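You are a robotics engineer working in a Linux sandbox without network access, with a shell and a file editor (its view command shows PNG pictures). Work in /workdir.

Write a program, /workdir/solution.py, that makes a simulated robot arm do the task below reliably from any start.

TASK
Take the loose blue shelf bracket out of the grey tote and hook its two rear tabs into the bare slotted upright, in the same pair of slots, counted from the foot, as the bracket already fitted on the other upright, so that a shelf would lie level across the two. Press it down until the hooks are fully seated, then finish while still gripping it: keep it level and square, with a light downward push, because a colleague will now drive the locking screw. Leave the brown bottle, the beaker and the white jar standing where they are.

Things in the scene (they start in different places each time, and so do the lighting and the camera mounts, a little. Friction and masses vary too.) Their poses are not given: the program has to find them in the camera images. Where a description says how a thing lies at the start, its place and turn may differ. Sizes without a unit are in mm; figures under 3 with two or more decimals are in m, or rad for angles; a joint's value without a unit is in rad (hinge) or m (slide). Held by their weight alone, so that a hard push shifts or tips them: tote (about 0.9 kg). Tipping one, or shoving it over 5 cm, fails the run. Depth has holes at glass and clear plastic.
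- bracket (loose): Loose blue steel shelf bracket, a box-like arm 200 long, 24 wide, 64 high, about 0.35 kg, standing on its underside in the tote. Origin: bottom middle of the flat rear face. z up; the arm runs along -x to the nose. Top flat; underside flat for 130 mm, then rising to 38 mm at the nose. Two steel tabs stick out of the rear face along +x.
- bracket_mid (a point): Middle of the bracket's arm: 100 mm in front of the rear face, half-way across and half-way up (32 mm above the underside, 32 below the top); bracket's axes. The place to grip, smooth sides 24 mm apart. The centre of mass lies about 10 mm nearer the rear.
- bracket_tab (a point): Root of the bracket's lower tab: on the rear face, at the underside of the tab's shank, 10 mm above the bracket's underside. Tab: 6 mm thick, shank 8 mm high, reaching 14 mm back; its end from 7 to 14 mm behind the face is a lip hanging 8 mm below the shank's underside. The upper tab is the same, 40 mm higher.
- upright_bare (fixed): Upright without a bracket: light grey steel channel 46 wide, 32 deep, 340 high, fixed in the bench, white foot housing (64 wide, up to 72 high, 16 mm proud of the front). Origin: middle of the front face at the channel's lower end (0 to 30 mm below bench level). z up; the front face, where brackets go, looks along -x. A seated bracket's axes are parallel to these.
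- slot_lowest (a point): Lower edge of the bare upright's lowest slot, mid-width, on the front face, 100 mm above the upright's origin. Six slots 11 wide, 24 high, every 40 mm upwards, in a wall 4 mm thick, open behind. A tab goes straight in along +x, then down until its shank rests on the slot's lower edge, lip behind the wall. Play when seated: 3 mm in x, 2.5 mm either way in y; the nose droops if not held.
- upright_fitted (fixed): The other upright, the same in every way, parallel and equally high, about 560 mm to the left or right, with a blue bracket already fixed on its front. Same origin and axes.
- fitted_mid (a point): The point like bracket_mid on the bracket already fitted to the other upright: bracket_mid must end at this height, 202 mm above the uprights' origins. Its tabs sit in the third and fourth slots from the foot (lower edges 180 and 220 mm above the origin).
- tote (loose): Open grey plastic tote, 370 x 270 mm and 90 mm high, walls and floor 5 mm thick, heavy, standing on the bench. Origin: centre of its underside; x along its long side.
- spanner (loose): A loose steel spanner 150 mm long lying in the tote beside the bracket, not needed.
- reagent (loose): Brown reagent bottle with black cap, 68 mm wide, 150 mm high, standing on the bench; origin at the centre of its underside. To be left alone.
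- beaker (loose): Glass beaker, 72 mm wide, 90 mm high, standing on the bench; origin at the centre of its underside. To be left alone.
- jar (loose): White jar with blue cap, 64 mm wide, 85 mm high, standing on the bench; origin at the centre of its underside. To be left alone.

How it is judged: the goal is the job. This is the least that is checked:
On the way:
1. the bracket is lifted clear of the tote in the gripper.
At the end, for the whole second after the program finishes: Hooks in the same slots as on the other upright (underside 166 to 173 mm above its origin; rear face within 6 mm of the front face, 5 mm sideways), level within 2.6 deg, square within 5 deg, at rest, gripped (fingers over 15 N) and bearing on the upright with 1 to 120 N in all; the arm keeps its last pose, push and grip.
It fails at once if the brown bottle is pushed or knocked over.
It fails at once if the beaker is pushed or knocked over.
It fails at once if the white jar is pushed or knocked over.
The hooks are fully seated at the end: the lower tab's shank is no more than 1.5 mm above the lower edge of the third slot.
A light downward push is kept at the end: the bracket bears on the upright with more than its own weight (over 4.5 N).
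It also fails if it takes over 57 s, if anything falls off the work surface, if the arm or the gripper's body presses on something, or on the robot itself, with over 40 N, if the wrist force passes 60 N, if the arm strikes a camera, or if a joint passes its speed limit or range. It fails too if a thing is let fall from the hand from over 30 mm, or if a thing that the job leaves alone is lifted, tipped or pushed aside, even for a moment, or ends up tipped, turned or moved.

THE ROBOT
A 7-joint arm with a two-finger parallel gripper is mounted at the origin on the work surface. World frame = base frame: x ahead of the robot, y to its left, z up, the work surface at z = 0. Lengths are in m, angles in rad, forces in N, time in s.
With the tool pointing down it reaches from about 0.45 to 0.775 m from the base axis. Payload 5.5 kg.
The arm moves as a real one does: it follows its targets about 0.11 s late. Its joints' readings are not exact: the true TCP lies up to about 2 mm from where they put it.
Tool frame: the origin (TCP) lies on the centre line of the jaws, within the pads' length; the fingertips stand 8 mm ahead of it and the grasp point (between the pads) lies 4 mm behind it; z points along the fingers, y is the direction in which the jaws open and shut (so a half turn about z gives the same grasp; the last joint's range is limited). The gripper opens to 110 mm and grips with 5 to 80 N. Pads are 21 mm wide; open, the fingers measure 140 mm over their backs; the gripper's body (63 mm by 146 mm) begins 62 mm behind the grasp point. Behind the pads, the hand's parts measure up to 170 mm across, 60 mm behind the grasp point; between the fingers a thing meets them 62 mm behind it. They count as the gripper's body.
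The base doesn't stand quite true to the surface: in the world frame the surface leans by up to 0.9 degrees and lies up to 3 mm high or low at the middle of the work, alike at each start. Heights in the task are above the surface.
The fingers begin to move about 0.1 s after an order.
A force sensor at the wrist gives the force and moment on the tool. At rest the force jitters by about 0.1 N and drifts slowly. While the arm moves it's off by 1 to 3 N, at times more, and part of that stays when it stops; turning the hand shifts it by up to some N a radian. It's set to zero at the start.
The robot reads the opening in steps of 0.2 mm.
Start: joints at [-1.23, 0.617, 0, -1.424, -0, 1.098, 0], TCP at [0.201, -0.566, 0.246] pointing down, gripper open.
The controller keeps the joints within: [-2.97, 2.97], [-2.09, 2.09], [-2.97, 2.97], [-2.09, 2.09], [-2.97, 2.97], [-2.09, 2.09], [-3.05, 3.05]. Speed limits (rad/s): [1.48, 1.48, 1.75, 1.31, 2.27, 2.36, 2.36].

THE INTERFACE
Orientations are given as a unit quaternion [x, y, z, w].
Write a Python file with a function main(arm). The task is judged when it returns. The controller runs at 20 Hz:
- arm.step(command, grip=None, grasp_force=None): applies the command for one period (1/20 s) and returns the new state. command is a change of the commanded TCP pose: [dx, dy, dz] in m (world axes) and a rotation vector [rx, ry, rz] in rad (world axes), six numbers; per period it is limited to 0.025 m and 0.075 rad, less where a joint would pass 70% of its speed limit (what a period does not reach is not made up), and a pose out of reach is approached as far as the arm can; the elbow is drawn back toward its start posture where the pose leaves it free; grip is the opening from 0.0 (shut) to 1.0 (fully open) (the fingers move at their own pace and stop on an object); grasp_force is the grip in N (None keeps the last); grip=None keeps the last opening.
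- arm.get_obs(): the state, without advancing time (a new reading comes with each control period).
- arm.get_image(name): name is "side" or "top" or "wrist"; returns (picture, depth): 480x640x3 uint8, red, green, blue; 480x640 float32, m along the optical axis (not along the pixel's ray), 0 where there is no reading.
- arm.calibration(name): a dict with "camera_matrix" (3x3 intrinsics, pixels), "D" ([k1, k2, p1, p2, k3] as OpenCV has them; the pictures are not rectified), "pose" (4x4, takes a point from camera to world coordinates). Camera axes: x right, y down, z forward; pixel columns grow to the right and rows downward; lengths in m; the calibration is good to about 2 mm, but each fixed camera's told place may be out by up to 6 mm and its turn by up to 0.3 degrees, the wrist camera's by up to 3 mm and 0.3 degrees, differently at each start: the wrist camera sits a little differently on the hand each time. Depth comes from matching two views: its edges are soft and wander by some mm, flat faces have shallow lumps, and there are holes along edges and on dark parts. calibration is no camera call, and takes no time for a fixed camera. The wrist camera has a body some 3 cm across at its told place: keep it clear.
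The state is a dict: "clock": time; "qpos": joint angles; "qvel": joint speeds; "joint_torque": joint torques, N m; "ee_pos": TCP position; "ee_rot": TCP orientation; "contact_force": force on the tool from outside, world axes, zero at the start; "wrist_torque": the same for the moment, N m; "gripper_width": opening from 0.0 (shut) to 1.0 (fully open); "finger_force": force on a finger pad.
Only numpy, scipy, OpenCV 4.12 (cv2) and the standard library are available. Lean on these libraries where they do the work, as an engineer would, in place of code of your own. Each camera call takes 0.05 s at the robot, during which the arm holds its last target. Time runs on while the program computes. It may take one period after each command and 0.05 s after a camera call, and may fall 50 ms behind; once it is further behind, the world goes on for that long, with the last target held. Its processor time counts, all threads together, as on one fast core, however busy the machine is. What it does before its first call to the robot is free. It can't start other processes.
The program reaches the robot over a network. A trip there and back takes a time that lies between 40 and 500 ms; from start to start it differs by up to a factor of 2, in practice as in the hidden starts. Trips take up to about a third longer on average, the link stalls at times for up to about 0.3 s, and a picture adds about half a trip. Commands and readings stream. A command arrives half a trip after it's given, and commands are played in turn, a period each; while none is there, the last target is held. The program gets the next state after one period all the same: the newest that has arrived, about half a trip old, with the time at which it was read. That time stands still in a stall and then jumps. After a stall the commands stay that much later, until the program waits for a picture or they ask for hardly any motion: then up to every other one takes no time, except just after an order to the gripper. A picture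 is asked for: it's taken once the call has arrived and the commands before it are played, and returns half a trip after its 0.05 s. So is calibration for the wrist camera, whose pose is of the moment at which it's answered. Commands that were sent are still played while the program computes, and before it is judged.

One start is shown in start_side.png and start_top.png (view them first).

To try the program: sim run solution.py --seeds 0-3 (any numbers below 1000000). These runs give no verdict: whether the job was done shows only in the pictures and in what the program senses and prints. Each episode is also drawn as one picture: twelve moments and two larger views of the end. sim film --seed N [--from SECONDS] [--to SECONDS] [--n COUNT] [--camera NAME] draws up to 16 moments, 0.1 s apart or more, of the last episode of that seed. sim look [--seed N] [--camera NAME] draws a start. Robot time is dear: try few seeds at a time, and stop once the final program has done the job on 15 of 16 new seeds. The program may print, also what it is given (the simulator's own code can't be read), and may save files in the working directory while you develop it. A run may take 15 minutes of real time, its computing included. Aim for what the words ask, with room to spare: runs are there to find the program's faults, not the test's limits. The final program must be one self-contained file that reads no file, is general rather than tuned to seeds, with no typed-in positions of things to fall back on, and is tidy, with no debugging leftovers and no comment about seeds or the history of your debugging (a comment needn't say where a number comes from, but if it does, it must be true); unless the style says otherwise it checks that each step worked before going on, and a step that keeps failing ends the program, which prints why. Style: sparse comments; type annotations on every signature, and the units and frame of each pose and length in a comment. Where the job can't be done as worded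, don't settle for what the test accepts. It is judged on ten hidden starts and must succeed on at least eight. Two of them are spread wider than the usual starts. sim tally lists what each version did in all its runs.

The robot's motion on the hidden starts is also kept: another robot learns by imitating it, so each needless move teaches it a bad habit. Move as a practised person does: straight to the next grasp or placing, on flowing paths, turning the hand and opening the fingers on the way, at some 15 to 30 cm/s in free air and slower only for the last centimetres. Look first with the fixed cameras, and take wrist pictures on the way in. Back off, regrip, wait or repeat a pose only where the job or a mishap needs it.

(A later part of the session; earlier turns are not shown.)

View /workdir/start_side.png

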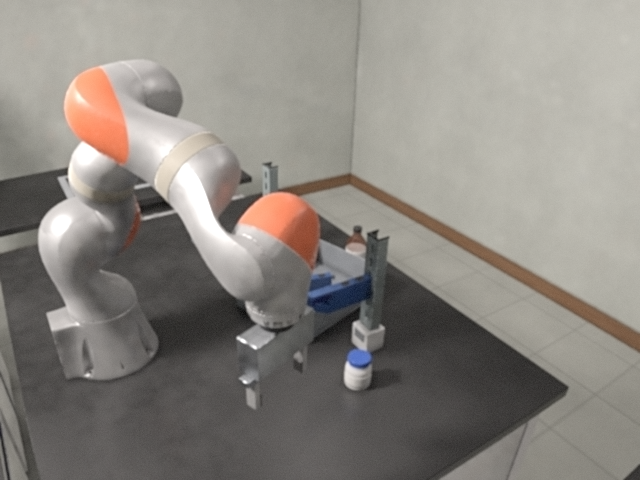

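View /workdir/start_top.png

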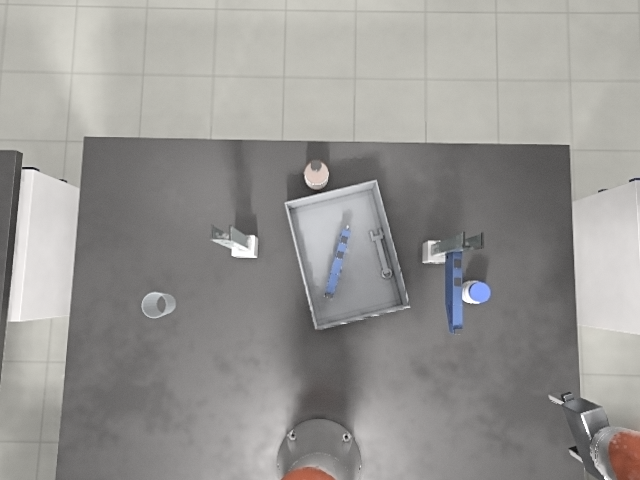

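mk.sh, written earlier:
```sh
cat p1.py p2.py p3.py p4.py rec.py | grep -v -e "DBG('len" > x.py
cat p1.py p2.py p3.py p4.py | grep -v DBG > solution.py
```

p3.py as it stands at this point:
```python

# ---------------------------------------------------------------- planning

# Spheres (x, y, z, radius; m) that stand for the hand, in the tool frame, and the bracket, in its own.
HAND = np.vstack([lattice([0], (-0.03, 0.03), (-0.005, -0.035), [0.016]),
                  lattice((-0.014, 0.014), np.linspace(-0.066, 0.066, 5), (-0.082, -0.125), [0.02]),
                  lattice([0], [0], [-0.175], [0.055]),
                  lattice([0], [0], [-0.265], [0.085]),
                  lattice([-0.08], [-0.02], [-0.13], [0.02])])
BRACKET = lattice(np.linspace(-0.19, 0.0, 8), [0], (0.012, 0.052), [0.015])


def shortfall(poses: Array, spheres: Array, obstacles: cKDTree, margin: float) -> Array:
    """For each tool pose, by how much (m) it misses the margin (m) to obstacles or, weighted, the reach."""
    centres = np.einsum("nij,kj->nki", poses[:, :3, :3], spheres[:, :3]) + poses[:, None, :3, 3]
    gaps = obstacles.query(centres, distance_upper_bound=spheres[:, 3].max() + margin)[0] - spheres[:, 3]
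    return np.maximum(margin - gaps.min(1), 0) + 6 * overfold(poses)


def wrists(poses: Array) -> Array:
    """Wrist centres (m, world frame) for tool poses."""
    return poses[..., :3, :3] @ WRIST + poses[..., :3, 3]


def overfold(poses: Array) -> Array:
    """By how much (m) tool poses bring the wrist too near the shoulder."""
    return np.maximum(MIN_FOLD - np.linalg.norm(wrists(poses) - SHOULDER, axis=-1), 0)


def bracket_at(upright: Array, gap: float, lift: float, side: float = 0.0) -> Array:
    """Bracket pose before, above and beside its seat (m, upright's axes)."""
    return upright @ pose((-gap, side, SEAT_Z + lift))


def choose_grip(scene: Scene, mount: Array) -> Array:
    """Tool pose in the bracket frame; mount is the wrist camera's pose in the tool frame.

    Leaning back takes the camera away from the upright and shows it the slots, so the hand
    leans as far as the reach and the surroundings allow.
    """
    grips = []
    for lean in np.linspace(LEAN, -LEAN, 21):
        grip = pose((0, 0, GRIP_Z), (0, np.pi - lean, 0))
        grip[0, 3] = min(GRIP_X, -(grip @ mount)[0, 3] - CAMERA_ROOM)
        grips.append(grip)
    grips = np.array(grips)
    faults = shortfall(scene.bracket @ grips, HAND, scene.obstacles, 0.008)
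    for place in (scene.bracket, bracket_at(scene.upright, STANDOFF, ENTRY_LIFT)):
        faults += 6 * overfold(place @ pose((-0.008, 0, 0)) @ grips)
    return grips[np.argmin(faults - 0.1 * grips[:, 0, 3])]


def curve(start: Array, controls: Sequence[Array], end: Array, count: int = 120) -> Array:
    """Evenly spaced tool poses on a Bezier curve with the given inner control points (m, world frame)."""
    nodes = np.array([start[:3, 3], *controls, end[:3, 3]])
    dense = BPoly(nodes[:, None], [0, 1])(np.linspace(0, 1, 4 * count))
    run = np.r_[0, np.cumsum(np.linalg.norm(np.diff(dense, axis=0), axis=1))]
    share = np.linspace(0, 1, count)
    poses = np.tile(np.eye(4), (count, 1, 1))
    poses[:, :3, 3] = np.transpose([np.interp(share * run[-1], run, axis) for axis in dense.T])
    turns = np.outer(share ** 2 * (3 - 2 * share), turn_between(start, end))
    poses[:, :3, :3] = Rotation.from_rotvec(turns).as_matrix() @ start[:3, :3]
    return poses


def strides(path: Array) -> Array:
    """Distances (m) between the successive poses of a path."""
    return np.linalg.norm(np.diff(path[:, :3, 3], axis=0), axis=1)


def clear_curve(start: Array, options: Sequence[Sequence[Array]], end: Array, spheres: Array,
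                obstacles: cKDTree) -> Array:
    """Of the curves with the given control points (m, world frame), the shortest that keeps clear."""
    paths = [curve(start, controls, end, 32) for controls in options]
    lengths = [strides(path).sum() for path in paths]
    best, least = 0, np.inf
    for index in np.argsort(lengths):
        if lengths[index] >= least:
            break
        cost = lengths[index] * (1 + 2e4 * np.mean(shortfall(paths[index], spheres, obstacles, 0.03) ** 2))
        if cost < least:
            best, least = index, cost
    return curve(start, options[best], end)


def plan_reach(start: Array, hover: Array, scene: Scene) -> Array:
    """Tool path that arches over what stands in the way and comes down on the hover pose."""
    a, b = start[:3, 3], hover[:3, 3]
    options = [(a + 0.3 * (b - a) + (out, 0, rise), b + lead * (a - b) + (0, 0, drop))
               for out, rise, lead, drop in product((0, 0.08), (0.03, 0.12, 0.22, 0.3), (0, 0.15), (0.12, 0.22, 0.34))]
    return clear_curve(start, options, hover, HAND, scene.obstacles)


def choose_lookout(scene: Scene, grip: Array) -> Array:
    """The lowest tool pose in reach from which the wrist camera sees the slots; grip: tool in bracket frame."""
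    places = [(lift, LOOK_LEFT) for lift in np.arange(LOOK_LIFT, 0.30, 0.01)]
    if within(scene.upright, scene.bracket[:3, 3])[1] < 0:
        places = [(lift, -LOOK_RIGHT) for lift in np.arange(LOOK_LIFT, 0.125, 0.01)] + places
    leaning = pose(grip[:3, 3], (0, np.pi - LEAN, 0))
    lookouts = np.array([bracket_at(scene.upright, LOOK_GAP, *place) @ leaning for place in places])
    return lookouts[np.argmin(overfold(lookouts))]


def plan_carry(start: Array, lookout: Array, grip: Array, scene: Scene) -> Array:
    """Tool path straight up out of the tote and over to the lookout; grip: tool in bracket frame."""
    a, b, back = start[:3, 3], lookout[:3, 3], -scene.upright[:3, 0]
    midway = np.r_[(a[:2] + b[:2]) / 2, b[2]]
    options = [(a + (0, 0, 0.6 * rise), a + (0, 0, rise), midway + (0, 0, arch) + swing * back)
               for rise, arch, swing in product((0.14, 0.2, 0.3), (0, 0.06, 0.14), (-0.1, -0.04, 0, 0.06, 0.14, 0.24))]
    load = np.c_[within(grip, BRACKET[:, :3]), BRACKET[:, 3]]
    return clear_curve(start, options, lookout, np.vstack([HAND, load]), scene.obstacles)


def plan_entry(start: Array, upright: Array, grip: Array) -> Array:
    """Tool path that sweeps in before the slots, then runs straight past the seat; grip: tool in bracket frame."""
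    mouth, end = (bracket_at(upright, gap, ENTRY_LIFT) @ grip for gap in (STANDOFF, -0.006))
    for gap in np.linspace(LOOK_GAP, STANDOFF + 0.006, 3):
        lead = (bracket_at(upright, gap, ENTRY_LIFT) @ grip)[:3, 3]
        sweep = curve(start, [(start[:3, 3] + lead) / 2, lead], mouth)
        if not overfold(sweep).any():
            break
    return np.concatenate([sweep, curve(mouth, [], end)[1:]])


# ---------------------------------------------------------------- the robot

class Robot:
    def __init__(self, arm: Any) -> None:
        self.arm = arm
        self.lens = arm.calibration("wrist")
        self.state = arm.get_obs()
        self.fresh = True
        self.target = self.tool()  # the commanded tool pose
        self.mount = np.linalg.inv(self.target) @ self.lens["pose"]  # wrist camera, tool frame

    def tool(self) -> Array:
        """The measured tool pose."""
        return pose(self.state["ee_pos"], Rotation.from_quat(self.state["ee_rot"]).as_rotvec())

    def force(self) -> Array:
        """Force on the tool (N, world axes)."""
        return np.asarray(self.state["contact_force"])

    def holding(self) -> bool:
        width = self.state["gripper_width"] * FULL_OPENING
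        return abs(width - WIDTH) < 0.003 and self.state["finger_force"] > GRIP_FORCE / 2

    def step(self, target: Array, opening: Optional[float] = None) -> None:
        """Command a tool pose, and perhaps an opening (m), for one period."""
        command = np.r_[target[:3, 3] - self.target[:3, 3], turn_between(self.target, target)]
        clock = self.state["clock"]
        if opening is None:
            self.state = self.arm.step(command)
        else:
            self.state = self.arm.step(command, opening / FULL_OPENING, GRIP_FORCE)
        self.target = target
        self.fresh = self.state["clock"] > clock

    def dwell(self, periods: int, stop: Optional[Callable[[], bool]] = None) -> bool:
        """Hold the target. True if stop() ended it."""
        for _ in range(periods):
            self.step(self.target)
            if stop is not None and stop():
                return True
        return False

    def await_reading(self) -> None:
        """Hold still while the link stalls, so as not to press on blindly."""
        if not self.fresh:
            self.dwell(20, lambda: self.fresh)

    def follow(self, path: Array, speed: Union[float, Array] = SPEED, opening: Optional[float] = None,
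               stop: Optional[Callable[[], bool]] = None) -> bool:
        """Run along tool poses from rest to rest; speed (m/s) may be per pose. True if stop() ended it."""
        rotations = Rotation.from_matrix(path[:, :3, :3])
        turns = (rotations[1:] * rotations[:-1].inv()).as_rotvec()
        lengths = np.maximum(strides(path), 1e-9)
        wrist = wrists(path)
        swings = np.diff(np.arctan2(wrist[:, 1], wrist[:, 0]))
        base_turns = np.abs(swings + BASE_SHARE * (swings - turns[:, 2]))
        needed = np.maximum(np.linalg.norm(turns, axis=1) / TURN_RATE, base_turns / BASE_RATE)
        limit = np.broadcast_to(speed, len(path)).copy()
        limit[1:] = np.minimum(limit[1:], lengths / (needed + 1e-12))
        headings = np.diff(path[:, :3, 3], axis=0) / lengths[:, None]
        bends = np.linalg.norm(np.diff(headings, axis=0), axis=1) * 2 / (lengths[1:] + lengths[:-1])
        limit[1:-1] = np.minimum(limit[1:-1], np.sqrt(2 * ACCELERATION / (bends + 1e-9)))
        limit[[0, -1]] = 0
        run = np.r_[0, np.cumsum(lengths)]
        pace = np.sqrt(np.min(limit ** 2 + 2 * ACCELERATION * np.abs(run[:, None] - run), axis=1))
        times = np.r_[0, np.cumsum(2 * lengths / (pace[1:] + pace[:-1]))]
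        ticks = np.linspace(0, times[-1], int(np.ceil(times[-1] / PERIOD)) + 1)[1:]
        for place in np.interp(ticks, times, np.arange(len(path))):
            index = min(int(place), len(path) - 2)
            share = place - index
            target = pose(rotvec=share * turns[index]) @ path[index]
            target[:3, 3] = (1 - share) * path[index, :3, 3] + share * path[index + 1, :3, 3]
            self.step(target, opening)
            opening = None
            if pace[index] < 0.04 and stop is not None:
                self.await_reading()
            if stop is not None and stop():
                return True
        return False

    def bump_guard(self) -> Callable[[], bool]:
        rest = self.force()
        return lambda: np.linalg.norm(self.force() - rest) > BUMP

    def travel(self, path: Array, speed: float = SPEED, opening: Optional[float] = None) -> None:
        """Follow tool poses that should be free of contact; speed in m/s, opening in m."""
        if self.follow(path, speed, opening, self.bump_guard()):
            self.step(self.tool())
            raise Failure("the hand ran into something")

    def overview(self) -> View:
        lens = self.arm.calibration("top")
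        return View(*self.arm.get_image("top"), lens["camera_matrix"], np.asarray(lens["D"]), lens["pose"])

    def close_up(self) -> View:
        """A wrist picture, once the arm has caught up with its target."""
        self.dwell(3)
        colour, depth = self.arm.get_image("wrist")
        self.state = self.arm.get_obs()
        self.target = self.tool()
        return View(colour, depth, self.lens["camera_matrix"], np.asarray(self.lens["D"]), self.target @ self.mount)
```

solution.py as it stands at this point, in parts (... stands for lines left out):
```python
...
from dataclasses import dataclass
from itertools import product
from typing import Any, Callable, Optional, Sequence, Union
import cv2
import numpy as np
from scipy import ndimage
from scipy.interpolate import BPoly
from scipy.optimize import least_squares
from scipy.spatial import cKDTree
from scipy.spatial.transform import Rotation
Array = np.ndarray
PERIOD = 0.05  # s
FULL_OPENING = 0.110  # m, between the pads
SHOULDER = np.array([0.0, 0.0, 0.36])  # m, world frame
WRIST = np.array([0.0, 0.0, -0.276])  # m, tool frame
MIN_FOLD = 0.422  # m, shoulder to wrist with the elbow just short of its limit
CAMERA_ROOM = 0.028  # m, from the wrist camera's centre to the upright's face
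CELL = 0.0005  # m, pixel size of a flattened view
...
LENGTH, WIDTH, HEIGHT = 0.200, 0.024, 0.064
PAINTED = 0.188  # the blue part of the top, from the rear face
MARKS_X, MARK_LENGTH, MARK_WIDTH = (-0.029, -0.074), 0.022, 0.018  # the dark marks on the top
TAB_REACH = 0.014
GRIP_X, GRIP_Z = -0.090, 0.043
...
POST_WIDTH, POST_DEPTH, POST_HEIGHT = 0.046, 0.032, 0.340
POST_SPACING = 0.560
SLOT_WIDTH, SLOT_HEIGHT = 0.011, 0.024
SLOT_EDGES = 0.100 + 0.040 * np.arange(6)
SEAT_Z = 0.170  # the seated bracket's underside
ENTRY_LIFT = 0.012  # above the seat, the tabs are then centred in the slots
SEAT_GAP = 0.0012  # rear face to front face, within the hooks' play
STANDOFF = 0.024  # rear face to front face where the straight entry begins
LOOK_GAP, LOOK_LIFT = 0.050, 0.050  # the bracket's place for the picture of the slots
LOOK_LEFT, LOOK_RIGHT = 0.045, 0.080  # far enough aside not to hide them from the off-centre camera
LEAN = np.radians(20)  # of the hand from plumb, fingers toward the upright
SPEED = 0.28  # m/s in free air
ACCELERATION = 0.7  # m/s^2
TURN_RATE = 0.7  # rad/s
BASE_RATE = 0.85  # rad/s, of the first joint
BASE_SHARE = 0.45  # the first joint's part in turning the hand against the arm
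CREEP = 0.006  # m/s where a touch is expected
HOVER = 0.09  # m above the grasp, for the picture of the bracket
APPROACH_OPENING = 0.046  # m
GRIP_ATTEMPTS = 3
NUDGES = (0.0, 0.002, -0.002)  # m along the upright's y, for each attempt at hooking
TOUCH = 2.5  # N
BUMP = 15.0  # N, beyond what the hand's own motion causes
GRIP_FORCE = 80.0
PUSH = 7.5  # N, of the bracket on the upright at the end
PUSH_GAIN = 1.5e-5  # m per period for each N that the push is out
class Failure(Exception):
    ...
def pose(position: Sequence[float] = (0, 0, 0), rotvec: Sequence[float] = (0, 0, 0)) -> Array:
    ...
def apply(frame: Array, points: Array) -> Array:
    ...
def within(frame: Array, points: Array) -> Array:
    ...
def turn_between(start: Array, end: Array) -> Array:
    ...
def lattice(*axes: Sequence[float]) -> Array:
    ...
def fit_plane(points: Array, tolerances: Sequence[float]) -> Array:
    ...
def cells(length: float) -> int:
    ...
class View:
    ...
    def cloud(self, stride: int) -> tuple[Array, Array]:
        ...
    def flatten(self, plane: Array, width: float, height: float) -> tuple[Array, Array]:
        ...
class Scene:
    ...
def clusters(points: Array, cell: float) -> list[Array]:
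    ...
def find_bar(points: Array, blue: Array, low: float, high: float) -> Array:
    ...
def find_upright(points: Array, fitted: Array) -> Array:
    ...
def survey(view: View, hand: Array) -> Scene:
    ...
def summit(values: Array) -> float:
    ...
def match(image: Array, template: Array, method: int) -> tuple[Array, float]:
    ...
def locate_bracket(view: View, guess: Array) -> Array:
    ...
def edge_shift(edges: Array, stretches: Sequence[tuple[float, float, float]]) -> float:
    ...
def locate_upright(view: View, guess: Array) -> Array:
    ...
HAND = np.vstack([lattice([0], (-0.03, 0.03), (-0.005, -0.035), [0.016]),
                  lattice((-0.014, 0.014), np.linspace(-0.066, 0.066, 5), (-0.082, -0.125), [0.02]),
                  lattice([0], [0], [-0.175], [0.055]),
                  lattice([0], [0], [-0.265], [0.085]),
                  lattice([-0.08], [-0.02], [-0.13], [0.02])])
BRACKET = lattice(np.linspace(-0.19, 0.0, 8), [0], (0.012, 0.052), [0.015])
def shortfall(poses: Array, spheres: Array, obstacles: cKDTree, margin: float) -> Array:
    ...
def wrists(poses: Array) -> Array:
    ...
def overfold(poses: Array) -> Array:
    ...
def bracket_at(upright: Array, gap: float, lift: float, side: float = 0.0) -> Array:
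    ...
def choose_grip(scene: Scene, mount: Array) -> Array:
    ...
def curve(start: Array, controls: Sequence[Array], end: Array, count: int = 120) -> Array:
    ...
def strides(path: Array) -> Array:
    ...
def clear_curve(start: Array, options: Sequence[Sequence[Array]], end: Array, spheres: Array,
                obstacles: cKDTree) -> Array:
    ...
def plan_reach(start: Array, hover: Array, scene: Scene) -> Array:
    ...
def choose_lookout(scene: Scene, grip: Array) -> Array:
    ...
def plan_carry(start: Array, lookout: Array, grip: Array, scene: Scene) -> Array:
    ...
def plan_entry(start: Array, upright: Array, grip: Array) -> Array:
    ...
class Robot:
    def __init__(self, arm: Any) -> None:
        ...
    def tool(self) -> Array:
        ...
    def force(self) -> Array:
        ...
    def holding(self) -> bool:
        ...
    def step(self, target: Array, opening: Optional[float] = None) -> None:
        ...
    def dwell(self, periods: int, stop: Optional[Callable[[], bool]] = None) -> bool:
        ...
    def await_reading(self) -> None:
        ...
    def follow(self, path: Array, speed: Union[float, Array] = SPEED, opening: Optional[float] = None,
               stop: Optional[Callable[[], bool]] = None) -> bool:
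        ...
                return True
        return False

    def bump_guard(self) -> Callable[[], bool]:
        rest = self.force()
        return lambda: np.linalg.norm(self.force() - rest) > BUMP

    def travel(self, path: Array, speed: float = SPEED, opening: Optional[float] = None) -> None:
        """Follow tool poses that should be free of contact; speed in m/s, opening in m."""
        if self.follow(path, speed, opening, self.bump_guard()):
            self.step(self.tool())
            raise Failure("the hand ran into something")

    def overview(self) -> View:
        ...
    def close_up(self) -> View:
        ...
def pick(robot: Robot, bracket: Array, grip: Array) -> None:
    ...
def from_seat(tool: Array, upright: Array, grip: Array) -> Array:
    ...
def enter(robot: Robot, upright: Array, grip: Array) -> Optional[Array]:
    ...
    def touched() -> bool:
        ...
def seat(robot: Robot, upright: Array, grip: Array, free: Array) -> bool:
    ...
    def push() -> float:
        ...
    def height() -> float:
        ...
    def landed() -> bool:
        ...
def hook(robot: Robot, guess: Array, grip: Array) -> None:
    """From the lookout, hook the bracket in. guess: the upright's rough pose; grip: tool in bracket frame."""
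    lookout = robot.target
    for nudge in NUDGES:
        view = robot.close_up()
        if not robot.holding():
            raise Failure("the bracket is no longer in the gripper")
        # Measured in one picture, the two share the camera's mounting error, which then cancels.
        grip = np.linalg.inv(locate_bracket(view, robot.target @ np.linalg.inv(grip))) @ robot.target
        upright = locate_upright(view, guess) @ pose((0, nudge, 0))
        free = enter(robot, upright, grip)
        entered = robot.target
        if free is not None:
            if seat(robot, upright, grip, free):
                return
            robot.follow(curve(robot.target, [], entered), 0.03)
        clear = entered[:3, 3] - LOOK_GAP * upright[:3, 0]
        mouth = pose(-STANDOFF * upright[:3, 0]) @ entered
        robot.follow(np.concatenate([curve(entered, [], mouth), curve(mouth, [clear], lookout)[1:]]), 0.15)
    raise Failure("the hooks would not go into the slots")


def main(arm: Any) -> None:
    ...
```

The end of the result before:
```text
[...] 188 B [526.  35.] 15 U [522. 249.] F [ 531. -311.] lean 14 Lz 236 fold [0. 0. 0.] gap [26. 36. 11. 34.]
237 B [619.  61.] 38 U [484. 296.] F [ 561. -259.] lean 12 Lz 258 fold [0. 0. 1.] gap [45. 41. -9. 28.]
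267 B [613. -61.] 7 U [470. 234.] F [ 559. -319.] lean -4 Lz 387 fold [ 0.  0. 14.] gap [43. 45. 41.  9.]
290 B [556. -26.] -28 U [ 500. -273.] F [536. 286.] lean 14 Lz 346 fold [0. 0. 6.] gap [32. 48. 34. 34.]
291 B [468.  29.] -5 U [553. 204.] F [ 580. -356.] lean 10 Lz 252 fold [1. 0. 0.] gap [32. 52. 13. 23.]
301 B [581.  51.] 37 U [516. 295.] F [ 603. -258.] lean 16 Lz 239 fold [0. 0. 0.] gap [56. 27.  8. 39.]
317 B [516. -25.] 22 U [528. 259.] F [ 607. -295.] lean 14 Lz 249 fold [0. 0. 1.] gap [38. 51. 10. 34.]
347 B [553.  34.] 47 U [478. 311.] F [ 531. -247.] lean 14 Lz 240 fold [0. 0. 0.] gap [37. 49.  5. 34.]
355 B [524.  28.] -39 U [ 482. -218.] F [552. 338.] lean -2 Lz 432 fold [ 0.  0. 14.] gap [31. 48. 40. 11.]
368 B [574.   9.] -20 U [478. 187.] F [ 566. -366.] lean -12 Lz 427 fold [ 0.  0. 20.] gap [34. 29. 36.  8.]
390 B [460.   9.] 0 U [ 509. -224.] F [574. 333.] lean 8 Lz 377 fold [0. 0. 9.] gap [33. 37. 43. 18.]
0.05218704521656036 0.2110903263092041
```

```bash
cd /workdir; python3 - <<'E'
s=open('p3.py').read()
a=s.index("    places = [(lift, LOOK_LEFT)");b=s.index("    leaning =")
s=s[:a]+'''    from_right = within(scene.upright, scene.bracket[:3, 3])[1] < 0
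    # From high up, only the left side gives a view past the bracket.
    places = [(lift, -LOOK_RIGHT if from_right and lift < 0.125 else LOOK_LEFT)
              for lift in np.arange(LOOK_LIFT, 0.30, 0.01)]
'''+s[b:]
s=s.replace('''end: Array, count: int = 120) -> Array:
    """Evenly spaced tool poses on a Bezier curve with the given inner control points (m, world frame)."""''','''end: Array, count: int = 120, turned_by: float = 1.0) -> Array:
    """Evenly spaced tool poses on a Bezier curve with the given inner control points (m, world frame).

    The hand has finished turning after the share turned_by of the way.
    """''')
s=s.replace('''    turns = np.outer(share ** 2 * (3 - 2 * share), turn''','''    turned = np.minimum(share / turned_by, 1)
    turns = np.outer(turned ** 2 * (3 - 2 * turned), turn''')
s=s.replace("for gap in np.linspace(LOOK_GAP, STANDOFF + 0.006, 3):","for gap, turned_by in product(np.linspace(LOOK_GAP, STANDOFF + 0.006, 3), (1.0, 0.8, 0.6)):").replace("lead], mouth)","lead], mouth, turned_by=turned_by)")
open('p3.py','w').write(s)
E
sh mk.sh; python3 t4.py
```

```text
[(-1.996, 0.4445), (-1.996, 0.4445), (-2.006, 0.441), (-2.011, 0.4397), (-2.059, 0.423), (-2.09, 0.4121), (-2.056, 0.4239), (-2.034, 0.4315)]
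0.060879644155502316 0.21506333351135254
```

```bash
cd /workdir; python3 - <<'E'
s=open('p4.py').read()
a=s.index("        clear = entered");b=s.index('    raise Failure("the hooks')
s=s[:a]+'''        way_out = plan_entry(lookout, upright, grip)[::-1]
        robot.follow(way_out[from_seat(way_out, upright, grip)[:, 0] < from_seat(entered, upright, grip)[0]], 0.15)
'''+s[b:]
s=s.replace('''        way_out = plan_entry(lookout, upright, grip)[::-1]
        robot.follow(way_out[from_seat(way_out, upright, grip)[:, 0] < from_seat(entered, upright, grip)[0]], 0.15)
''','''        way_in = plan_entry(lookout, upright, grip)
        here = np.argmin(np.linalg.norm(way_in[:, :3, 3] - entered[:3, 3], axis=1))
        robot.follow(way_in[max(here, 2)::-1], 0.15)
''')
open('p4.py','w').write(s)
s=open('p3.py').read()
s=s.replace("path: Array, speed: float = SPEED, opening","path: Array, opening").replace("contact; speed in m/s, opening in m","contact; opening in m").replace("self.follow(path, speed, opening, self.bump","self.follow(path, SPEED, opening, self.bump")
open('p3.py','w').write(s)
E
sh mk.sh; cp x.py y.py; cat >> y.py <<'E'
_lu,_lb,_seat=locate_upright,locate_bracket,seat; N={'u':0,'b':0,'s':0}
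def locate_upright(v,g):
    N['u']+=1
    return _lu(v,g)@pose((0,{1:.005,2:-.002,3:.001}[N['u']],0))
def locate_bracket(v,g):
    N['b']+=1
    return _lb(v,g)@pose((0,.016*(N['b']==1),0))
def seat(r,U,g,f):
    N['s']+=1
    if N['s']==1: r.step(pose(-.004*U[:3,0])@r.target)
    return _seat(r,U,g,f)
E
sim run y.py --seeds 117-118; sim run x.py --seeds 102; cat solution.py; awk 'length>120' solution.py
```

```text
seed 117: ran (29.14 s, 0.09 s of it while the program computed)
  peaks (forces smoothed over 0.04 s; joint_speed as a share of its limit): {'wrist_N': 37.9, 'joint_speed': 0.49}
  printed:
    mark 0.94 | mark 0.94 | mark 0.94 | mark 0.95 | mark 0.96 | mark 0.96 | area 1210.14 -0.09 | shift 1.70 0.14 | gap 14.04 184.00 | mark 0.95 | mark 0.95 | area 1252.36 -0.34 | shift 1.55 0.27 | gap 0.35 267.00 | short 10.91 | mark 0.95 | mark 0.95 | area 1282.50 -0.01 | shift 1.60 -0.47 | gap 0.18 354.00 | h 0.02 381.00 | seated -0.4 mm from the height seen, pushing down with 7.1 N
    push1s -0.20 -0.43 7.26 | mark 0.95 | mark 0.94 | pitch -0.41 | PLAY +y -y +x -x 4.25 1.19 0.90 2.05 | key 0.48684
seed 118: stopped at 4.63 s: the force at the wrist passed 60 N (4.63 s, 0.1 s of it while the program computed)
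  peaks (forces smoothed over 0.04 s; joint_speed as a share of its limit): {'wrist_N': 72.95, 'joint_speed': 0.39}
  printed:
    mark 0.94 | mark 0.94 | key 0.47606
seed 117 drawn, picture: /workdir/pics/film_31_117.png
seed 118 drawn, picture: /workdir/pics/film_31_118.png
2 run
seed 102: ran (20.83 s, 0.09 s of it while the program computed)
  peaks (forces smoothed over 0.04 s; joint_speed as a share of its limit): {'wrist_N': 14.5, 'joint_speed': 0.44}
  printed:
    mark 0.93 | mark 0.95 | mark 0.97 | mark 0.96 | area 1609.78 0.16 | shift -0.26 0.39 | gap 1.63 195.00 | h -0.07 227.00 | seated -0.6 mm from the height seen, pushing down with 6.9 N
    push1s 0.35 -0.10 7.15 | mark 0.96 | mark 0.95 | pitch -0.48 | PLAY +y -y +x -x 2.68 2.70 0.91 2.03 | key 0.47055
seed 102 drawn, picture: /workdir/pics/film_32_102.png
1 run
"""Hook the loose shelf bracket into the bare upright and hold it pressed down.

Lengths are in m, angles in rad, forces in N, times in s. A pose is a 4x4 matrix that takes
points from a thing's own frame to the world frame, unless its comment names another frame.
"""
from dataclasses import dataclass
from itertools import product
from typing import Any, Callable, Optional, Sequence, Union

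import cv2
import numpy as np
from scipy import ndimage
from scipy.interpolate import BPoly
from scipy.optimize import least_squares
from scipy.spatial import cKDTree
from scipy.spatial.transform import Rotation

Array = np.ndarray

PERIOD = 0.05  # s
FULL_OPENING = 0.110  # m, between the pads
SHOULDER = np.array([0.0, 0.0, 0.36])  # m, world frame
WRIST = np.array([0.0, 0.0, -0.276])  # m, tool frame
MIN_FOLD = 0.422  # m, shoulder to wrist with the elbow just short of its limit
CAMERA_ROOM = 0.028  # m, from the wrist camera's centre to the upright's face
CELL = 0.0005  # m, pixel size of a flattened view

# m, bracket frame
LENGTH, WIDTH, HEIGHT = 0.200, 0.024, 0.064
PAINTED = 0.188  # the blue part of the top, from the rear face
MARKS_X, MARK_LENGTH, MARK_WIDTH = (-0.029, -0.074), 0.022, 0.018  # the dark marks on the top
TAB_REACH = 0.014
GRIP_X, GRIP_Z = -0.090, 0.043

# m, upright frame
POST_WIDTH, POST_DEPTH, POST_HEIGHT = 0.046, 0.032, 0.340
POST_SPACING = 0.560
SLOT_WIDTH, SLOT_HEIGHT = 0.011, 0.024
SLOT_EDGES = 0.100 + 0.040 * np.arange(6)
SEAT_Z = 0.170  # the seated bracket's underside
ENTRY_LIFT = 0.012  # above the seat, the tabs are then centred in the slots
SEAT_GAP = 0.0012  # rear face to front face, within the hooks' play
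STANDOFF = 0.024  # rear face to front face where the straight entry begins
LOOK_GAP, LOOK_LIFT = 0.050, 0.050  # the bracket's place for the picture of the slots
LOOK_LEFT, LOOK_RIGHT = 0.045, 0.080  # far enough aside not to hide them from the off-centre camera

LEAN = np.radians(20)  # of the hand from plumb, fingers toward the upright
SPEED = 0.28  # m/s in free air
ACCELERATION = 0.7  # m/s^2
TURN_RATE = 0.7  # rad/s
BASE_RATE = 0.85  # rad/s, of the first joint
BASE_SHARE = 0.45  # the first joint's part in turning the hand against the arm
CREEP = 0.006  # m/s where a touch is expected
HOVER = 0.09  # m above the grasp, for the picture of the bracket
APPROACH_OPENING = 0.046  # m
GRIP_ATTEMPTS = 3
NUDGES = (0.0, 0.002, -0.002)  # m along the upright's y, for each attempt at hooking
TOUCH = 2.5  # N
BUMP = 15.0  # N, beyond what the hand's own motion causes
GRIP_FORCE = 80.0
PUSH = 7.5  # N, of the bracket on the upright at the end
PUSH_GAIN = 1.5e-5  # m per period for each N that the push is out


class Failure(Exception):
    """A step did not work; the message says why."""


# ---------------------------------------------------------------- geometry

def pose(position: Sequence[float] = (0, 0, 0), rotvec: Sequence[float] = (0, 0, 0)) -> Array:
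    """Pose from a position (m) and a rotation vector (rad), both in the parent frame."""
    result = np.eye(4)
    result[:3, :3] = Rotation.from_rotvec(rotvec).as_matrix()
    result[:3, 3] = position
    return result


def apply(frame: Array, points: Array) -> Array:
    """Points (m) taken from the frame to its parent."""
    return points @ frame[:3, :3].T + frame[:3, 3]


def within(frame: Array, points: Array) -> Array:
    """Points (m) taken from the frame's parent to the frame."""
    return (points - frame[:3, 3]) @ frame[:3, :3]


def turn_between(start: Array, end: Array) -> Array:
    """Rotation vector (rad, world axes) from one pose to another."""
    return Rotation.from_matrix(end[:3, :3] @ start[:3, :3].T).as_rotvec()


def lattice(*axes: Sequence[float]) -> Array:
    return np.array(list(product(*axes)), float)


def fit_plane(points: Array, tolerances: Sequence[float]) -> Array:
    """(a, b, c) of z = a x + b y + c in the points' frame, shedding outliers; all in m."""
    design = np.c_[points[:, :2], np.ones(len(points))]
    plane = np.array([0.0, 0.0, np.median(points[:, 2])])
    for tolerance in tolerances:
        near = np.abs(points[:, 2] - design @ plane) < tolerance
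        plane = np.linalg.lstsq(design[near], points[near, 2], rcond=None)[0]
    return plane


# ---------------------------------------------------------------- pictures

def cells(length: float) -> int:
    """A length (m) in pixels of a flattened view."""
    return round(length / CELL)


@dataclass
class View:
    colour: Array
    depth: Array  # m, along the optical axis
    matrix: Array
    distortion: Array
    camera: Array  # pose

    def cloud(self, stride: int) -> tuple[Array, Array]:
        """Points (m, world frame) of the pixels that have depth, and which of them are blue."""
        rows, cols = (stride * i for i in np.nonzero(self.depth[::stride, ::stride]))
        pixels = np.c_[cols, rows].astype(np.float32)[:, None]
        rays = cv2.undistortPoints(pixels, self.matrix, self.distortion)[:, 0]
        points = np.c_[rays, np.ones(len(rays))] * self.depth[rows, cols, None]
        hsv = cv2.cvtColor(self.colour, cv2.COLOR_RGB2HSV)
        blue = cv2.inRange(hsv, (98, 60, 30), (128, 255, 255))
        return apply(self.camera, points), blue[rows, cols] > 0

    def flatten(self, plane: Array, width: float, height: float) -> tuple[Array, Array]:
        """Square-on view, CELL to a pixel, of width x height (m) of a pose's x-y plane from its origin.

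        Gives the colour and how far (m) beyond the plane the depth lies; NaN where unknown.
        """
        homography = (np.linalg.inv(self.camera) @ plane)[:3, [0, 1, 3]] * (CELL, CELL, 1)
        maps = cv2.initUndistortRectifyMap(self.matrix, self.distortion, np.linalg.inv(homography), np.eye(3),
                                           (cells(width), cells(height)), cv2.CV_32FC1)
        colour = cv2.remap(self.colour.astype(np.float32), *maps, cv2.INTER_LINEAR, borderValue=[np.nan] * 3)
        depth = cv2.remap(self.depth, *maps, cv2.INTER_NEAREST)
        rows, cols = np.indices(depth.shape)
        expected = homography[2, 0] * cols + homography[2, 1] * rows + homography[2, 2]
        return colour, np.where(depth > 0, depth - expected, np.nan)


@dataclass
class Scene:
    bracket: Array  # pose of the loose bracket
    upright: Array  # pose of the bare upright
    obstacles: cKDTree  # m, world frame


def clusters(points: Array, cell: float) -> list[Array]:
    """Index sets of the points (m) that hang together seen from above, on a grid of cell (m)."""
    if not len(points):
        return []
    places = ((points[:, :2] - points[:, :2].min(0)) / cell).astype(int)
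    grid = np.zeros(places.max(0) + 1, bool)
    grid[tuple(places.T)] = True
    labels, count = ndimage.label(grid, np.ones((3, 3)))
    return [np.flatnonzero(labels[tuple(places.T)] == i + 1) for i in range(count)]


def find_bar(points: Array, blue: Array, low: float, high: float) -> Array:
    """Pose of the bracket, tabs away from the robot, whose top is between two heights; all in m, bench frame."""
    layer = (points[:, 2] > low) & (points[:, 2] < high)
    paint = points[layer & blue]
    for members in sorted(clusters(paint, MARK_LENGTH + 0.008), key=len, reverse=True):
        top = np.median(paint[members, 2])
        bar = paint[members][np.abs(paint[members, 2] - top) < 0.008]
        if len(bar) < 80:
            continue
        dx, dy, x, y = cv2.fitLine(bar[:, :2].astype(np.float32), cv2.DIST_L2, 0, 0.01, 0.01).ravel()
        frame = pose((x, y, top), (0, 0, np.arctan2(dy * np.sign(dx), abs(dx))))
        local = within(frame, bar)
        nose, rear = np.percentile(local[:, 0], [0.5, 99.5])
        if 0.7 * LENGTH < rear - nose < 1.15 * LENGTH and local[:, 1].std() < WIDTH / 2:
            return frame @ pose(((nose + rear + PAINTED) / 2, 0, -HEIGHT))
    raise Failure(f"no blue bracket seen between {low:.2f} and {high:.2f} m above the bench")


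def find_upright(points: Array, fitted: Array) -> Array:
    """Pose of the bare upright, given the fitted bracket's; points and all in m, bench frame."""
    origin = fitted @ pose((0, 0, -SEAT_Z))
    local = within(origin, points)
    heads = local[(local[:, 2] > SEAT_Z + HEIGHT + 0.03) & (local[:, 2] < POST_HEIGHT + 0.015)
                  & (np.abs(local[:, 0]) < 0.12)]
    fronts = []
    for members in clusters(heads, POST_WIDTH):
        low, high = np.percentile(heads[members], [3, 97], axis=0)
        if len(members) > 40 and abs(high[1] - low[1] - POST_WIDTH) < 0.025:
            fronts.append(np.array([low[0], (low[1] + high[1]) / 2, 0.0]))
    near = [front for front in fronts if abs(front[1]) < 0.03]
    far = [front for front in fronts if abs(abs(front[1]) - POST_SPACING) < 0.08]
    if len(near) != 1 or len(far) != 1:
        raise Failure("the two uprights were not both seen")
    across = far[0] - near[0]
    return origin @ pose(far[0], (0, 0, -np.arctan(across[0] / across[1])))


def survey(view: View, hand: Array) -> Scene:
    """The rough layout from the top camera; hand is the TCP's position (m, world frame)."""
    points, blue = view.cloud(1)
    radius = np.hypot(points[:, 0], points[:, 1])
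    work = (points[:, 0] > 0.15) & (radius > 0.2) & (radius < 0.95) & (np.abs(points[:, 1]) < 0.6)
    work &= (points[:, 2] > -0.04) & (points[:, 2] < POST_HEIGHT + 0.03)
    work &= np.linalg.norm(points[:, :2] - hand[:2], axis=1) > 0.12
    points, blue = points[work], blue[work]
    a, b, c = fit_plane(points[::7], (0.015, 0.005, 0.003))
    bench = pose((0, 0, c), (b, -a, 0))
    points = within(bench, points)
    raised = points[:, 2] > 0.045
    points, blue = points[raised], blue[raised]

    loose = find_bar(points, blue, HEIGHT - 0.008, HEIGHT + 0.014)
    fitted = find_bar(points, blue, SEAT_Z + HEIGHT - 0.045, SEAT_Z + HEIGHT + 0.015)
    upright = find_upright(points, fitted)

    x, y, _ = within(loose, points).T
    others = points[(np.abs(y) > WIDTH) | (np.abs(x + LENGTH / 2) > LENGTH / 2 + 0.025)]
    post = lattice((0, POST_DEPTH), (-POST_WIDTH / 2, 0, POST_WIDTH / 2), np.linspace(0, POST_HEIGHT, 24))
    solid = np.vstack([others, apply(upright, post), apply(fitted, post - (0, 0, SEAT_Z))])
    solid = solid[np.unique((solid / 0.01).astype(int), axis=0, return_index=True)[1]]
    return Scene(bench @ loose, bench @ upright, cKDTree(apply(bench, solid)))


def summit(values: Array) -> float:
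    """Index of the highest value, to a fraction of a step."""
    i = int(np.clip(np.argmax(values), 1, len(values) - 2))
    before, top, after = values[i - 1:i + 2]
    return i + float(np.clip((after - before) / (2 * (2 * top - before - after) + 1e-12), -1, 1))


def match(image: Array, template: Array, method: int) -> tuple[Array, float]:
    """Where the template's centre fits a flattened view best (x, y in m from its origin), and how well."""
    scores = cv2.matchTemplate(image.astype(np.float32), template.astype(np.float32), method)
    _, best, _, (col, row) = cv2.minMaxLoc(scores)
    corner = np.array([summit(scores[row]), summit(scores[:, col])])
    return (corner + (np.array(template.shape[::-1]) - 1) / 2) * CELL, best


def locate_bracket(view: View, guess: Array) -> Array:
    """The bracket's pose from a wrist picture: its top from the depth, the rest from the dark marks."""
    points, blue = view.cloud(3)
    local = within(guess, points[blue])
    top = local[(np.abs(local - (-0.06, 0, HEIGHT)) < (0.08, 0.035, 0.018)).all(1)]
    if len(top) < 100:
        raise Failure("the wrist camera does not see the bracket")
    slope, _, height = fit_plane(top * (1, 0, 1), (0.005, 0.002, 0.001))
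    face = guess @ pose((0, 0, height), (0, -np.arctan(slope), 0))

    reach = 0.036
    template = np.pad(np.zeros((cells(MARK_WIDTH), cells(MARK_LENGTH))), ((4, 4), (10, 10)), constant_values=1)
    marks = []
    for x in MARKS_X:
        colour, _ = view.flatten(face @ pose((x - reach, -reach, 0)), 2 * reach, 2 * reach)
        paint = np.nan_to_num(2 * colour[..., 2] - colour[..., 0])  # high on blue and on glare
        centre, score = match(paint, template, cv2.TM_CCOEFF_NORMED)
        if score < 0.55:
            raise Failure("the marks on the bracket were not found")
        marks.append(centre + (x - reach, -reach))
    along = marks[0] - marks[1]
    if abs(np.linalg.norm(along) - (MARKS_X[0] - MARKS_X[1])) > 0.004:
        raise Failure("the marks found do not fit the bracket")
    return face @ pose((*marks[0], 0), (0, 0, np.arctan2(along[1], along[0]))) @ pose((-MARKS_X[0], 0, -HEIGHT))


def edge_shift(edges: Array, stretches: Sequence[tuple[float, float, float]]) -> float:
    """Shift (m) along a flattened view's x that best lays stretches (x, from y, to y; m) on its edges."""
    shifts = np.arange(-8, 9)
    total = np.zeros(len(shifts))
    for x, start, end in stretches:
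        profile = edges[max(cells(start), 0):cells(end)].sum(0)
        total += np.interp(x / CELL + shifts, np.arange(len(profile)), profile)
    return (summit(total) + shifts[0]) * CELL if 0 < np.argmax(total) < len(shifts) - 1 else 0.0


def locate_upright(view: View, guess: Array) -> Array:
    """The upright's pose from a wrist picture: face and slots from the depth, sharpened by colour edges."""
    local = within(guess, view.cloud(2)[0])
    near = local[(np.abs(local - (0, 0, 0.22)) < (0.022, 0.035, 0.11)).all(1), 0]
< truncated lines 303-384 >
...old(place @ pose((-0.008, 0, 0)) @ grips)
    return grips[np.argmin(faults - 0.1 * grips[:, 0, 3])]


def curve(start: Array, controls: Sequence[Array], end: Array, count: int = 120, turned_by: float = 1.0) -> Array:
    """Evenly spaced tool poses on a Bezier curve with the given inner control points (m, world frame).

    The hand has finished turning after the share turned_by of the way.
    """
    nodes = np.array([start[:3, 3], *controls, end[:3, 3]])
    dense = BPoly(nodes[:, None], [0, 1])(np.linspace(0, 1, 4 * count))
    run = np.r_[0, np.cumsum(np.linalg.norm(np.diff(dense, axis=0), axis=1))]
    share = np.linspace(0, 1, count)
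    poses = np.tile(np.eye(4), (count, 1, 1))
    poses[:, :3, 3] = np.transpose([np.interp(share * run[-1], run, axis) for axis in dense.T])
    turned = np.minimum(share / turned_by, 1)
    turns = np.outer(turned ** 2 * (3 - 2 * turned), turn_between(start, end))
    poses[:, :3, :3] = Rotation.from_rotvec(turns).as_matrix() @ start[:3, :3]
    return poses


def strides(path: Array) -> Array:
    """Distances (m) between the successive poses of a path."""
    return np.linalg.norm(np.diff(path[:, :3, 3], axis=0), axis=1)


def clear_curve(start: Array, options: Sequence[Sequence[Array]], end: Array, spheres: Array,
                obstacles: cKDTree) -> Array:
    """Of the curves with the given control points (m, world frame), the shortest that keeps clear."""
    paths = [curve(start, controls, end, 32) for controls in options]
    lengths = [strides(path).sum() for path in paths]
    best, least = 0, np.inf
    for index in np.argsort(lengths):
        if lengths[index] >= least:
            break
        cost = lengths[index] * (1 + 2e4 * np.mean(shortfall(paths[index], spheres, obstacles, 0.03) ** 2))
        if cost < least:
            best, least = index, cost
    return curve(start, options[best], end)


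def plan_reach(start: Array, hover: Array, scene: Scene) -> Array:
    """Tool path that arches over what stands in the way and comes down on the hover pose."""
    a, b = start[:3, 3], hover[:3, 3]
    options = [(a + 0.3 * (b - a) + (out, 0, rise), b + lead * (a - b) + (0, 0, drop))
               for out, rise, lead, drop in product((0, 0.08), (0.03, 0.12, 0.22, 0.3), (0, 0.15), (0.12, 0.22, 0.34))]
    return clear_curve(start, options, hover, HAND, scene.obstacles)


def choose_lookout(scene: Scene, grip: Array) -> Array:
    """The lowest tool pose in reach from which the wrist camera sees the slots; grip: tool in bracket frame."""
    from_right = within(scene.upright, scene.bracket[:3, 3])[1] < 0
    # From high up, only the left side gives a view past the bracket.
    places = [(lift, -LOOK_RIGHT if from_right and lift < 0.125 else LOOK_LEFT)
              for lift in np.arange(LOOK_LIFT, 0.30, 0.01)]
    leaning = pose(grip[:3, 3], (0, np.pi - LEAN, 0))
    lookouts = np.array([bracket_at(scene.upright, LOOK_GAP, *place) @ leaning for place in places])
    return lookouts[np.argmin(overfold(lookouts))]


def plan_carry(start: Array, lookout: Array, grip: Array, scene: Scene) -> Array:
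    """Tool path straight up out of the tote and over to the lookout; grip: tool in bracket frame."""
    a, b, back = start[:3, 3], lookout[:3, 3], -scene.upright[:3, 0]
    midway = np.r_[(a[:2] + b[:2]) / 2, b[2]]
    options = [(a + (0, 0, 0.6 * rise), a + (0, 0, rise), midway + (0, 0, arch) + swing * back)
               for rise, arch, swing in product((0.14, 0.2, 0.3), (0, 0.06, 0.14), (-0.1, -0.04, 0, 0.06, 0.14, 0.24))]
    load = np.c_[within(grip, BRACKET[:, :3]), BRACKET[:, 3]]
    return clear_curve(start, options, lookout, np.vstack([HAND, load]), scene.obstacles)


def plan_entry(start: Array, upright: Array, grip: Array) -> Array:
    """Tool path that sweeps in before the slots, then runs straight past the seat; grip: tool in bracket frame."""
    mouth, end = (bracket_at(upright, gap, ENTRY_LIFT) @ grip for gap in (STANDOFF, -0.006))
    for gap, turned_by in product(np.linspace(LOOK_GAP, STANDOFF + 0.006, 3), (1.0, 0.8, 0.6)):
        lead = (bracket_at(upright, gap, ENTRY_LIFT) @ grip)[:3, 3]
        sweep = curve(start, [(start[:3, 3] + lead) / 2, lead], mouth, turned_by=turned_by)
        if not overfold(sweep).any():
            break
    return np.concatenate([sweep, curve(mouth, [], end)[1:]])


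# ---------------------------------------------------------------- the robot

class Robot:
    def __init__(self, arm: Any) -> None:
        self.arm = arm
        self.lens = arm.calibration("wrist")
        self.state = arm.get_obs()
        self.fresh = True
        self.target = self.tool()  # the commanded tool pose
        self.mount = np.linalg.inv(self.target) @ self.lens["pose"]  # wrist camera, tool frame

    def tool(self) -> Array:
        """The measured tool pose."""
        return pose(self.state["ee_pos"], Rotation.from_quat(self.state["ee_rot"]).as_rotvec())

    def force(self) -> Array:
        """Force on the tool (N, world axes)."""
        return np.asarray(self.state["contact_force"])

    def holding(self) -> bool:
        width = self.state["gripper_width"] * FULL_OPENING
        return abs(width - WIDTH) < 0.003 and self.state["finger_force"] > GRIP_FORCE / 2

    def step(self, target: Array, opening: Optional[float] = None) -> None:
        """Command a tool pose, and perhaps an opening (m), for one period."""
        command = np.r_[target[:3, 3] - self.target[:3, 3], turn_between(self.target, target)]
        clock = self.state["clock"]
        if opening is None:
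            self.state = self.arm.step(command)
        else:
            self.state = self.arm.step(command, opening / FULL_OPENING, GRIP_FORCE)
        self.target = target
        self.fresh = self.state["clock"] > clock

    def dwell(self, periods: int, stop: Optional[Callable[[], bool]] = None) -> bool:
        """Hold the target. True if stop() ended it."""
        for _ in range(periods):
            self.step(self.target)
            if stop is not None and stop():
                return True
        return False

    def await_reading(self) -> None:
        """Hold still while the link stalls, so as not to press on blindly."""
        if not self.fresh:
            self.dwell(20, lambda: self.fresh)

    def follow(self, path: Array, speed: Union[float, Array] = SPEED, opening: Optional[float] = None,
               stop: Optional[Callable[[], bool]] = None) -> bool:
        """Run along tool poses from rest to rest; speed (m/s) may be per pose. True if stop() ended it."""
        rotations = Rotation.from_matrix(path[:, :3, :3])
        turns = (rotations[1:] * rotations[:-1].inv()).as_rotvec()
        lengths = np.maximum(strides(path), 1e-9)
        wrist = wrists(path)
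        swings = np.diff(np.arctan2(wrist[:, 1], wrist[:, 0]))
        base_turns = np.abs(swings + BASE_SHARE * (swings - turns[:, 2]))
        needed = np.maximum(np.linalg.norm(turns, axis=1) / TURN_RATE, base_turns / BASE_RATE)
        limit = np.broadcast_to(speed, len(path)).copy()
        limit[1:] = np.minimum(limit[1:], lengths / (needed + 1e-12))
        headings = np.diff(path[:, :3, 3], axis=0) / lengths[:, None]
        bends = np.linalg.norm(np.diff(headings, axis=0), axis=1) * 2 / (lengths[1:] + lengths[:-1])
        limit[1:-1] = np.minimum(limit[1:-1], np.sqrt(2 * ACCELERATION / (bends + 1e-9)))
        limit[[0, -1]] = 0
        run = np.r_[0, np.cumsum(lengths)]
        pace = np.sqrt(np.min(limit ** 2 + 2 * ACCELERATION * np.abs(run[:, None] - run), axis=1))
        times = np.r_[0, np.cumsum(2 * lengths / (pace[1:] + pace[:-1]))]
        ticks = np.linspace(0, times[-1], int(np.ceil(times[-1] / PERIOD)) + 1)[1:]
        for place in np.interp(ticks, times, np.arange(len(path))):
            index = min(int(place), len(path) - 2)
            share = place - index
            target = pose(rotvec=share * turns[index]) @ path[index]
            target[:3, 3] = (1 - share) * path[index, :3, 3] + share * path[index + 1, :3, 3]
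            self.step(target, opening)
            opening = None
            if pace[index] < 0.04 and stop is not None:
                self.await_reading()
            if stop is not None and stop():
                return True
        return False

    def bump_guard(self) -> Callable[[], bool]:
        rest = self.force()
        return lambda: np.linalg.norm(self.force() - rest) > BUMP

    def travel(self, path: Array, opening: Optional[float] = None) -> None:
        """Follow tool poses that should be free of contact; opening in m."""
        if self.follow(path, SPEED, opening, self.bump_guard()):
            self.step(self.tool())
            raise Failure("the hand ran into something")

    def overview(self) -> View:
        lens = self.arm.calibration("top")
        return View(*self.arm.get_image("top"), lens["camera_matrix"], np.asarray(lens["D"]), lens["pose"])

    def close_up(self) -> View:
        """A wrist picture, once the arm has caught up with its target."""
        self.dwell(3)
        colour, depth = self.arm.get_image("wrist")
        self.state = self.arm.get_obs()
        self.target = self.tool()
        return View(colour, depth, self.lens["camera_matrix"], np.asarray(self.lens["D"]), self.target @ self.mount)


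# ---------------------------------------------------------------- the job

def pick(robot: Robot, bracket: Array, grip: Array) -> None:
    """From the hover pose, look, go down and grip. bracket: its rough pose; grip: tool in bracket frame."""
    hover = robot.target
    for _ in range(GRIP_ATTEMPTS):
        bracket = locate_bracket(robot.close_up(), bracket)
        grasp = bracket @ grip
        path = curve(robot.target, [grasp[:3, 3] + (0, 0, HOVER / 2)], grasp)
        speed = np.where(path[:, 2, 3] - grasp[2, 3] > 0.03, SPEED, 0.1)
        if not robot.follow(path, speed, stop=robot.bump_guard()):
            robot.dwell(1)
            robot.step(robot.target, 0.0)
            if robot.dwell(30, robot.holding):
                return
        robot.follow(curve(robot.target, [], hover), opening=APPROACH_OPENING)
    raise Failure("the bracket could not be gripped")


def from_seat(tool: Array, upright: Array, grip: Array) -> Array:
    """The held bracket's offset from its seat (m, upright's axes) at tool poses; grip: tool in bracket frame."""
    return within(upright, (tool @ np.linalg.inv(grip))[..., :3, 3]) - (0, 0, SEAT_Z)


def enter(robot: Robot, upright: Array, grip: Array) -> Optional[Array]:
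    """Put the tabs through the slots until the rear face touches. grip: tool in bracket frame.

    Returns the force reading (N, world axes) with the bracket hanging free, or None if it did not go in.
    """
    inward = upright[:3, 0]
    path = plan_entry(robot.target, upright, grip)
    # Slow where the tabs' tips reach the face, and again where the rear face does.
    speed = np.interp(-from_seat(path, upright, grip)[:, 0],
                      (0.003, 0.005, TAB_REACH - 0.003, TAB_REACH - 0.001, TAB_REACH + 0.003, STANDOFF, 0.04),
                      (CREEP, 0.02, 0.02, 0.01, 0.01, 0.07, SPEED))
    bumped = robot.bump_guard()
    readings = [robot.force()] * 10

    def touched() -> bool:
        readings.append(robot.force())
        resistance = (np.median(readings[-11:-2], axis=0) - readings[-1]) @ inward
        close = from_seat(robot.tool(), upright, grip)[0] > -TAB_REACH - 0.004
        return (close and resistance > TOUCH) or bumped()

    if not (robot.follow(path, speed, stop=touched) or robot.dwell(6, touched)):
        return None
    reached = from_seat(robot.tool(), upright, grip)[0]
    overrun = from_seat(robot.target, upright, grip)[0] - reached
    robot.step(pose(-(overrun + SEAT_GAP) * inward) @ robot.target)
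    return np.median(readings[-7:-2], axis=0) if reached > -TAB_REACH / 2 else None


def seat(robot: Robot, upright: Array, grip: Array, free: Array) -> bool:
    """Lower the hooks onto the slots' edges and build up the push. False if they stop short.

    grip: tool in bracket frame; free: force reading (N, world axes) with the bracket hanging free.
    """
    up = upright[:3, 2]

    def push() -> float:
        return (robot.force() - free) @ up

    def height() -> float:
        return from_seat(robot.tool(), upright, grip)[2]

    def landed() -> bool:
        return push() > TOUCH and height() < ENTRY_LIFT - 0.001

    path = curve(robot.target, [], pose(-(ENTRY_LIFT + 0.006) * up) @ robot.target)
    speed = np.interp(from_seat(path, upright, grip)[:, 2], (0.002, 0.005), (0.004, 0.025))
    if not (robot.follow(path, speed, stop=landed) or robot.dwell(6, landed)) or height() > 0.004:
        return False
    landing, steady = height(), 0
    for _ in range(100):
        robot.step(pose(PUSH_GAIN * (push() - PUSH) * up) @ robot.target)
        robot.await_reading()
        if landing - height() > np.radians(2) * -grip[0, 3] or not robot.holding():
            raise Failure("the bracket slipped in the grip under the push")
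        steady = steady + 1 if abs(push() - PUSH) < 1.0 else 0
        if steady == 8:
            print(f"seated {height() * 1000:+.1f} mm from the height seen, pushing down with {push():.1f} N")
            return True
    raise Failure("the downward push did not settle")


def hook(robot: Robot, guess: Array, grip: Array) -> None:
    """From the lookout, hook the bracket in. guess: the upright's rough pose; grip: tool in bracket frame."""
    lookout = robot.target
    for nudge in NUDGES:
        view = robot.close_up()
        if not robot.holding():
            raise Failure("the bracket is no longer in the gripper")
        # Measured in one picture, the two share the camera's mounting error, which then cancels.
        grip = np.linalg.inv(locate_bracket(view, robot.target @ np.linalg.inv(grip))) @ robot.target
        upright = locate_upright(view, guess) @ pose((0, nudge, 0))
        free = enter(robot, upright, grip)
        entered = robot.target
        if free is not None:
            if seat(robot, upright, grip, free):
                return
            robot.follow(curve(robot.target, [], entered), 0.03)
        way_in = plan_entry(lookout, upright, grip)
        here = np.argmin(np.linalg.norm(way_in[:, :3, 3] - entered[:3, 3], axis=1))
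        robot.follow(way_in[max(here, 2)::-1], 0.15)
    raise Failure("the hooks would not go into the slots")


def main(arm: Any) -> None:
    robot = Robot(arm)
    try:
        scene = survey(robot.overview(), robot.target[:3, 3])
        grip = choose_grip(scene, robot.mount)
        hover = pose((0, 0, HOVER)) @ scene.bracket @ grip
        robot.travel(plan_reach(robot.target, hover, scene), opening=APPROACH_OPENING)
        pick(robot, scene.bracket, grip)
        robot.travel(plan_carry(robot.target, choose_lookout(scene, grip), grip, scene))
        hook(robot, scene.upright, grip)
    except Failure as failure:
        print(f"stopped: {failure}")
```

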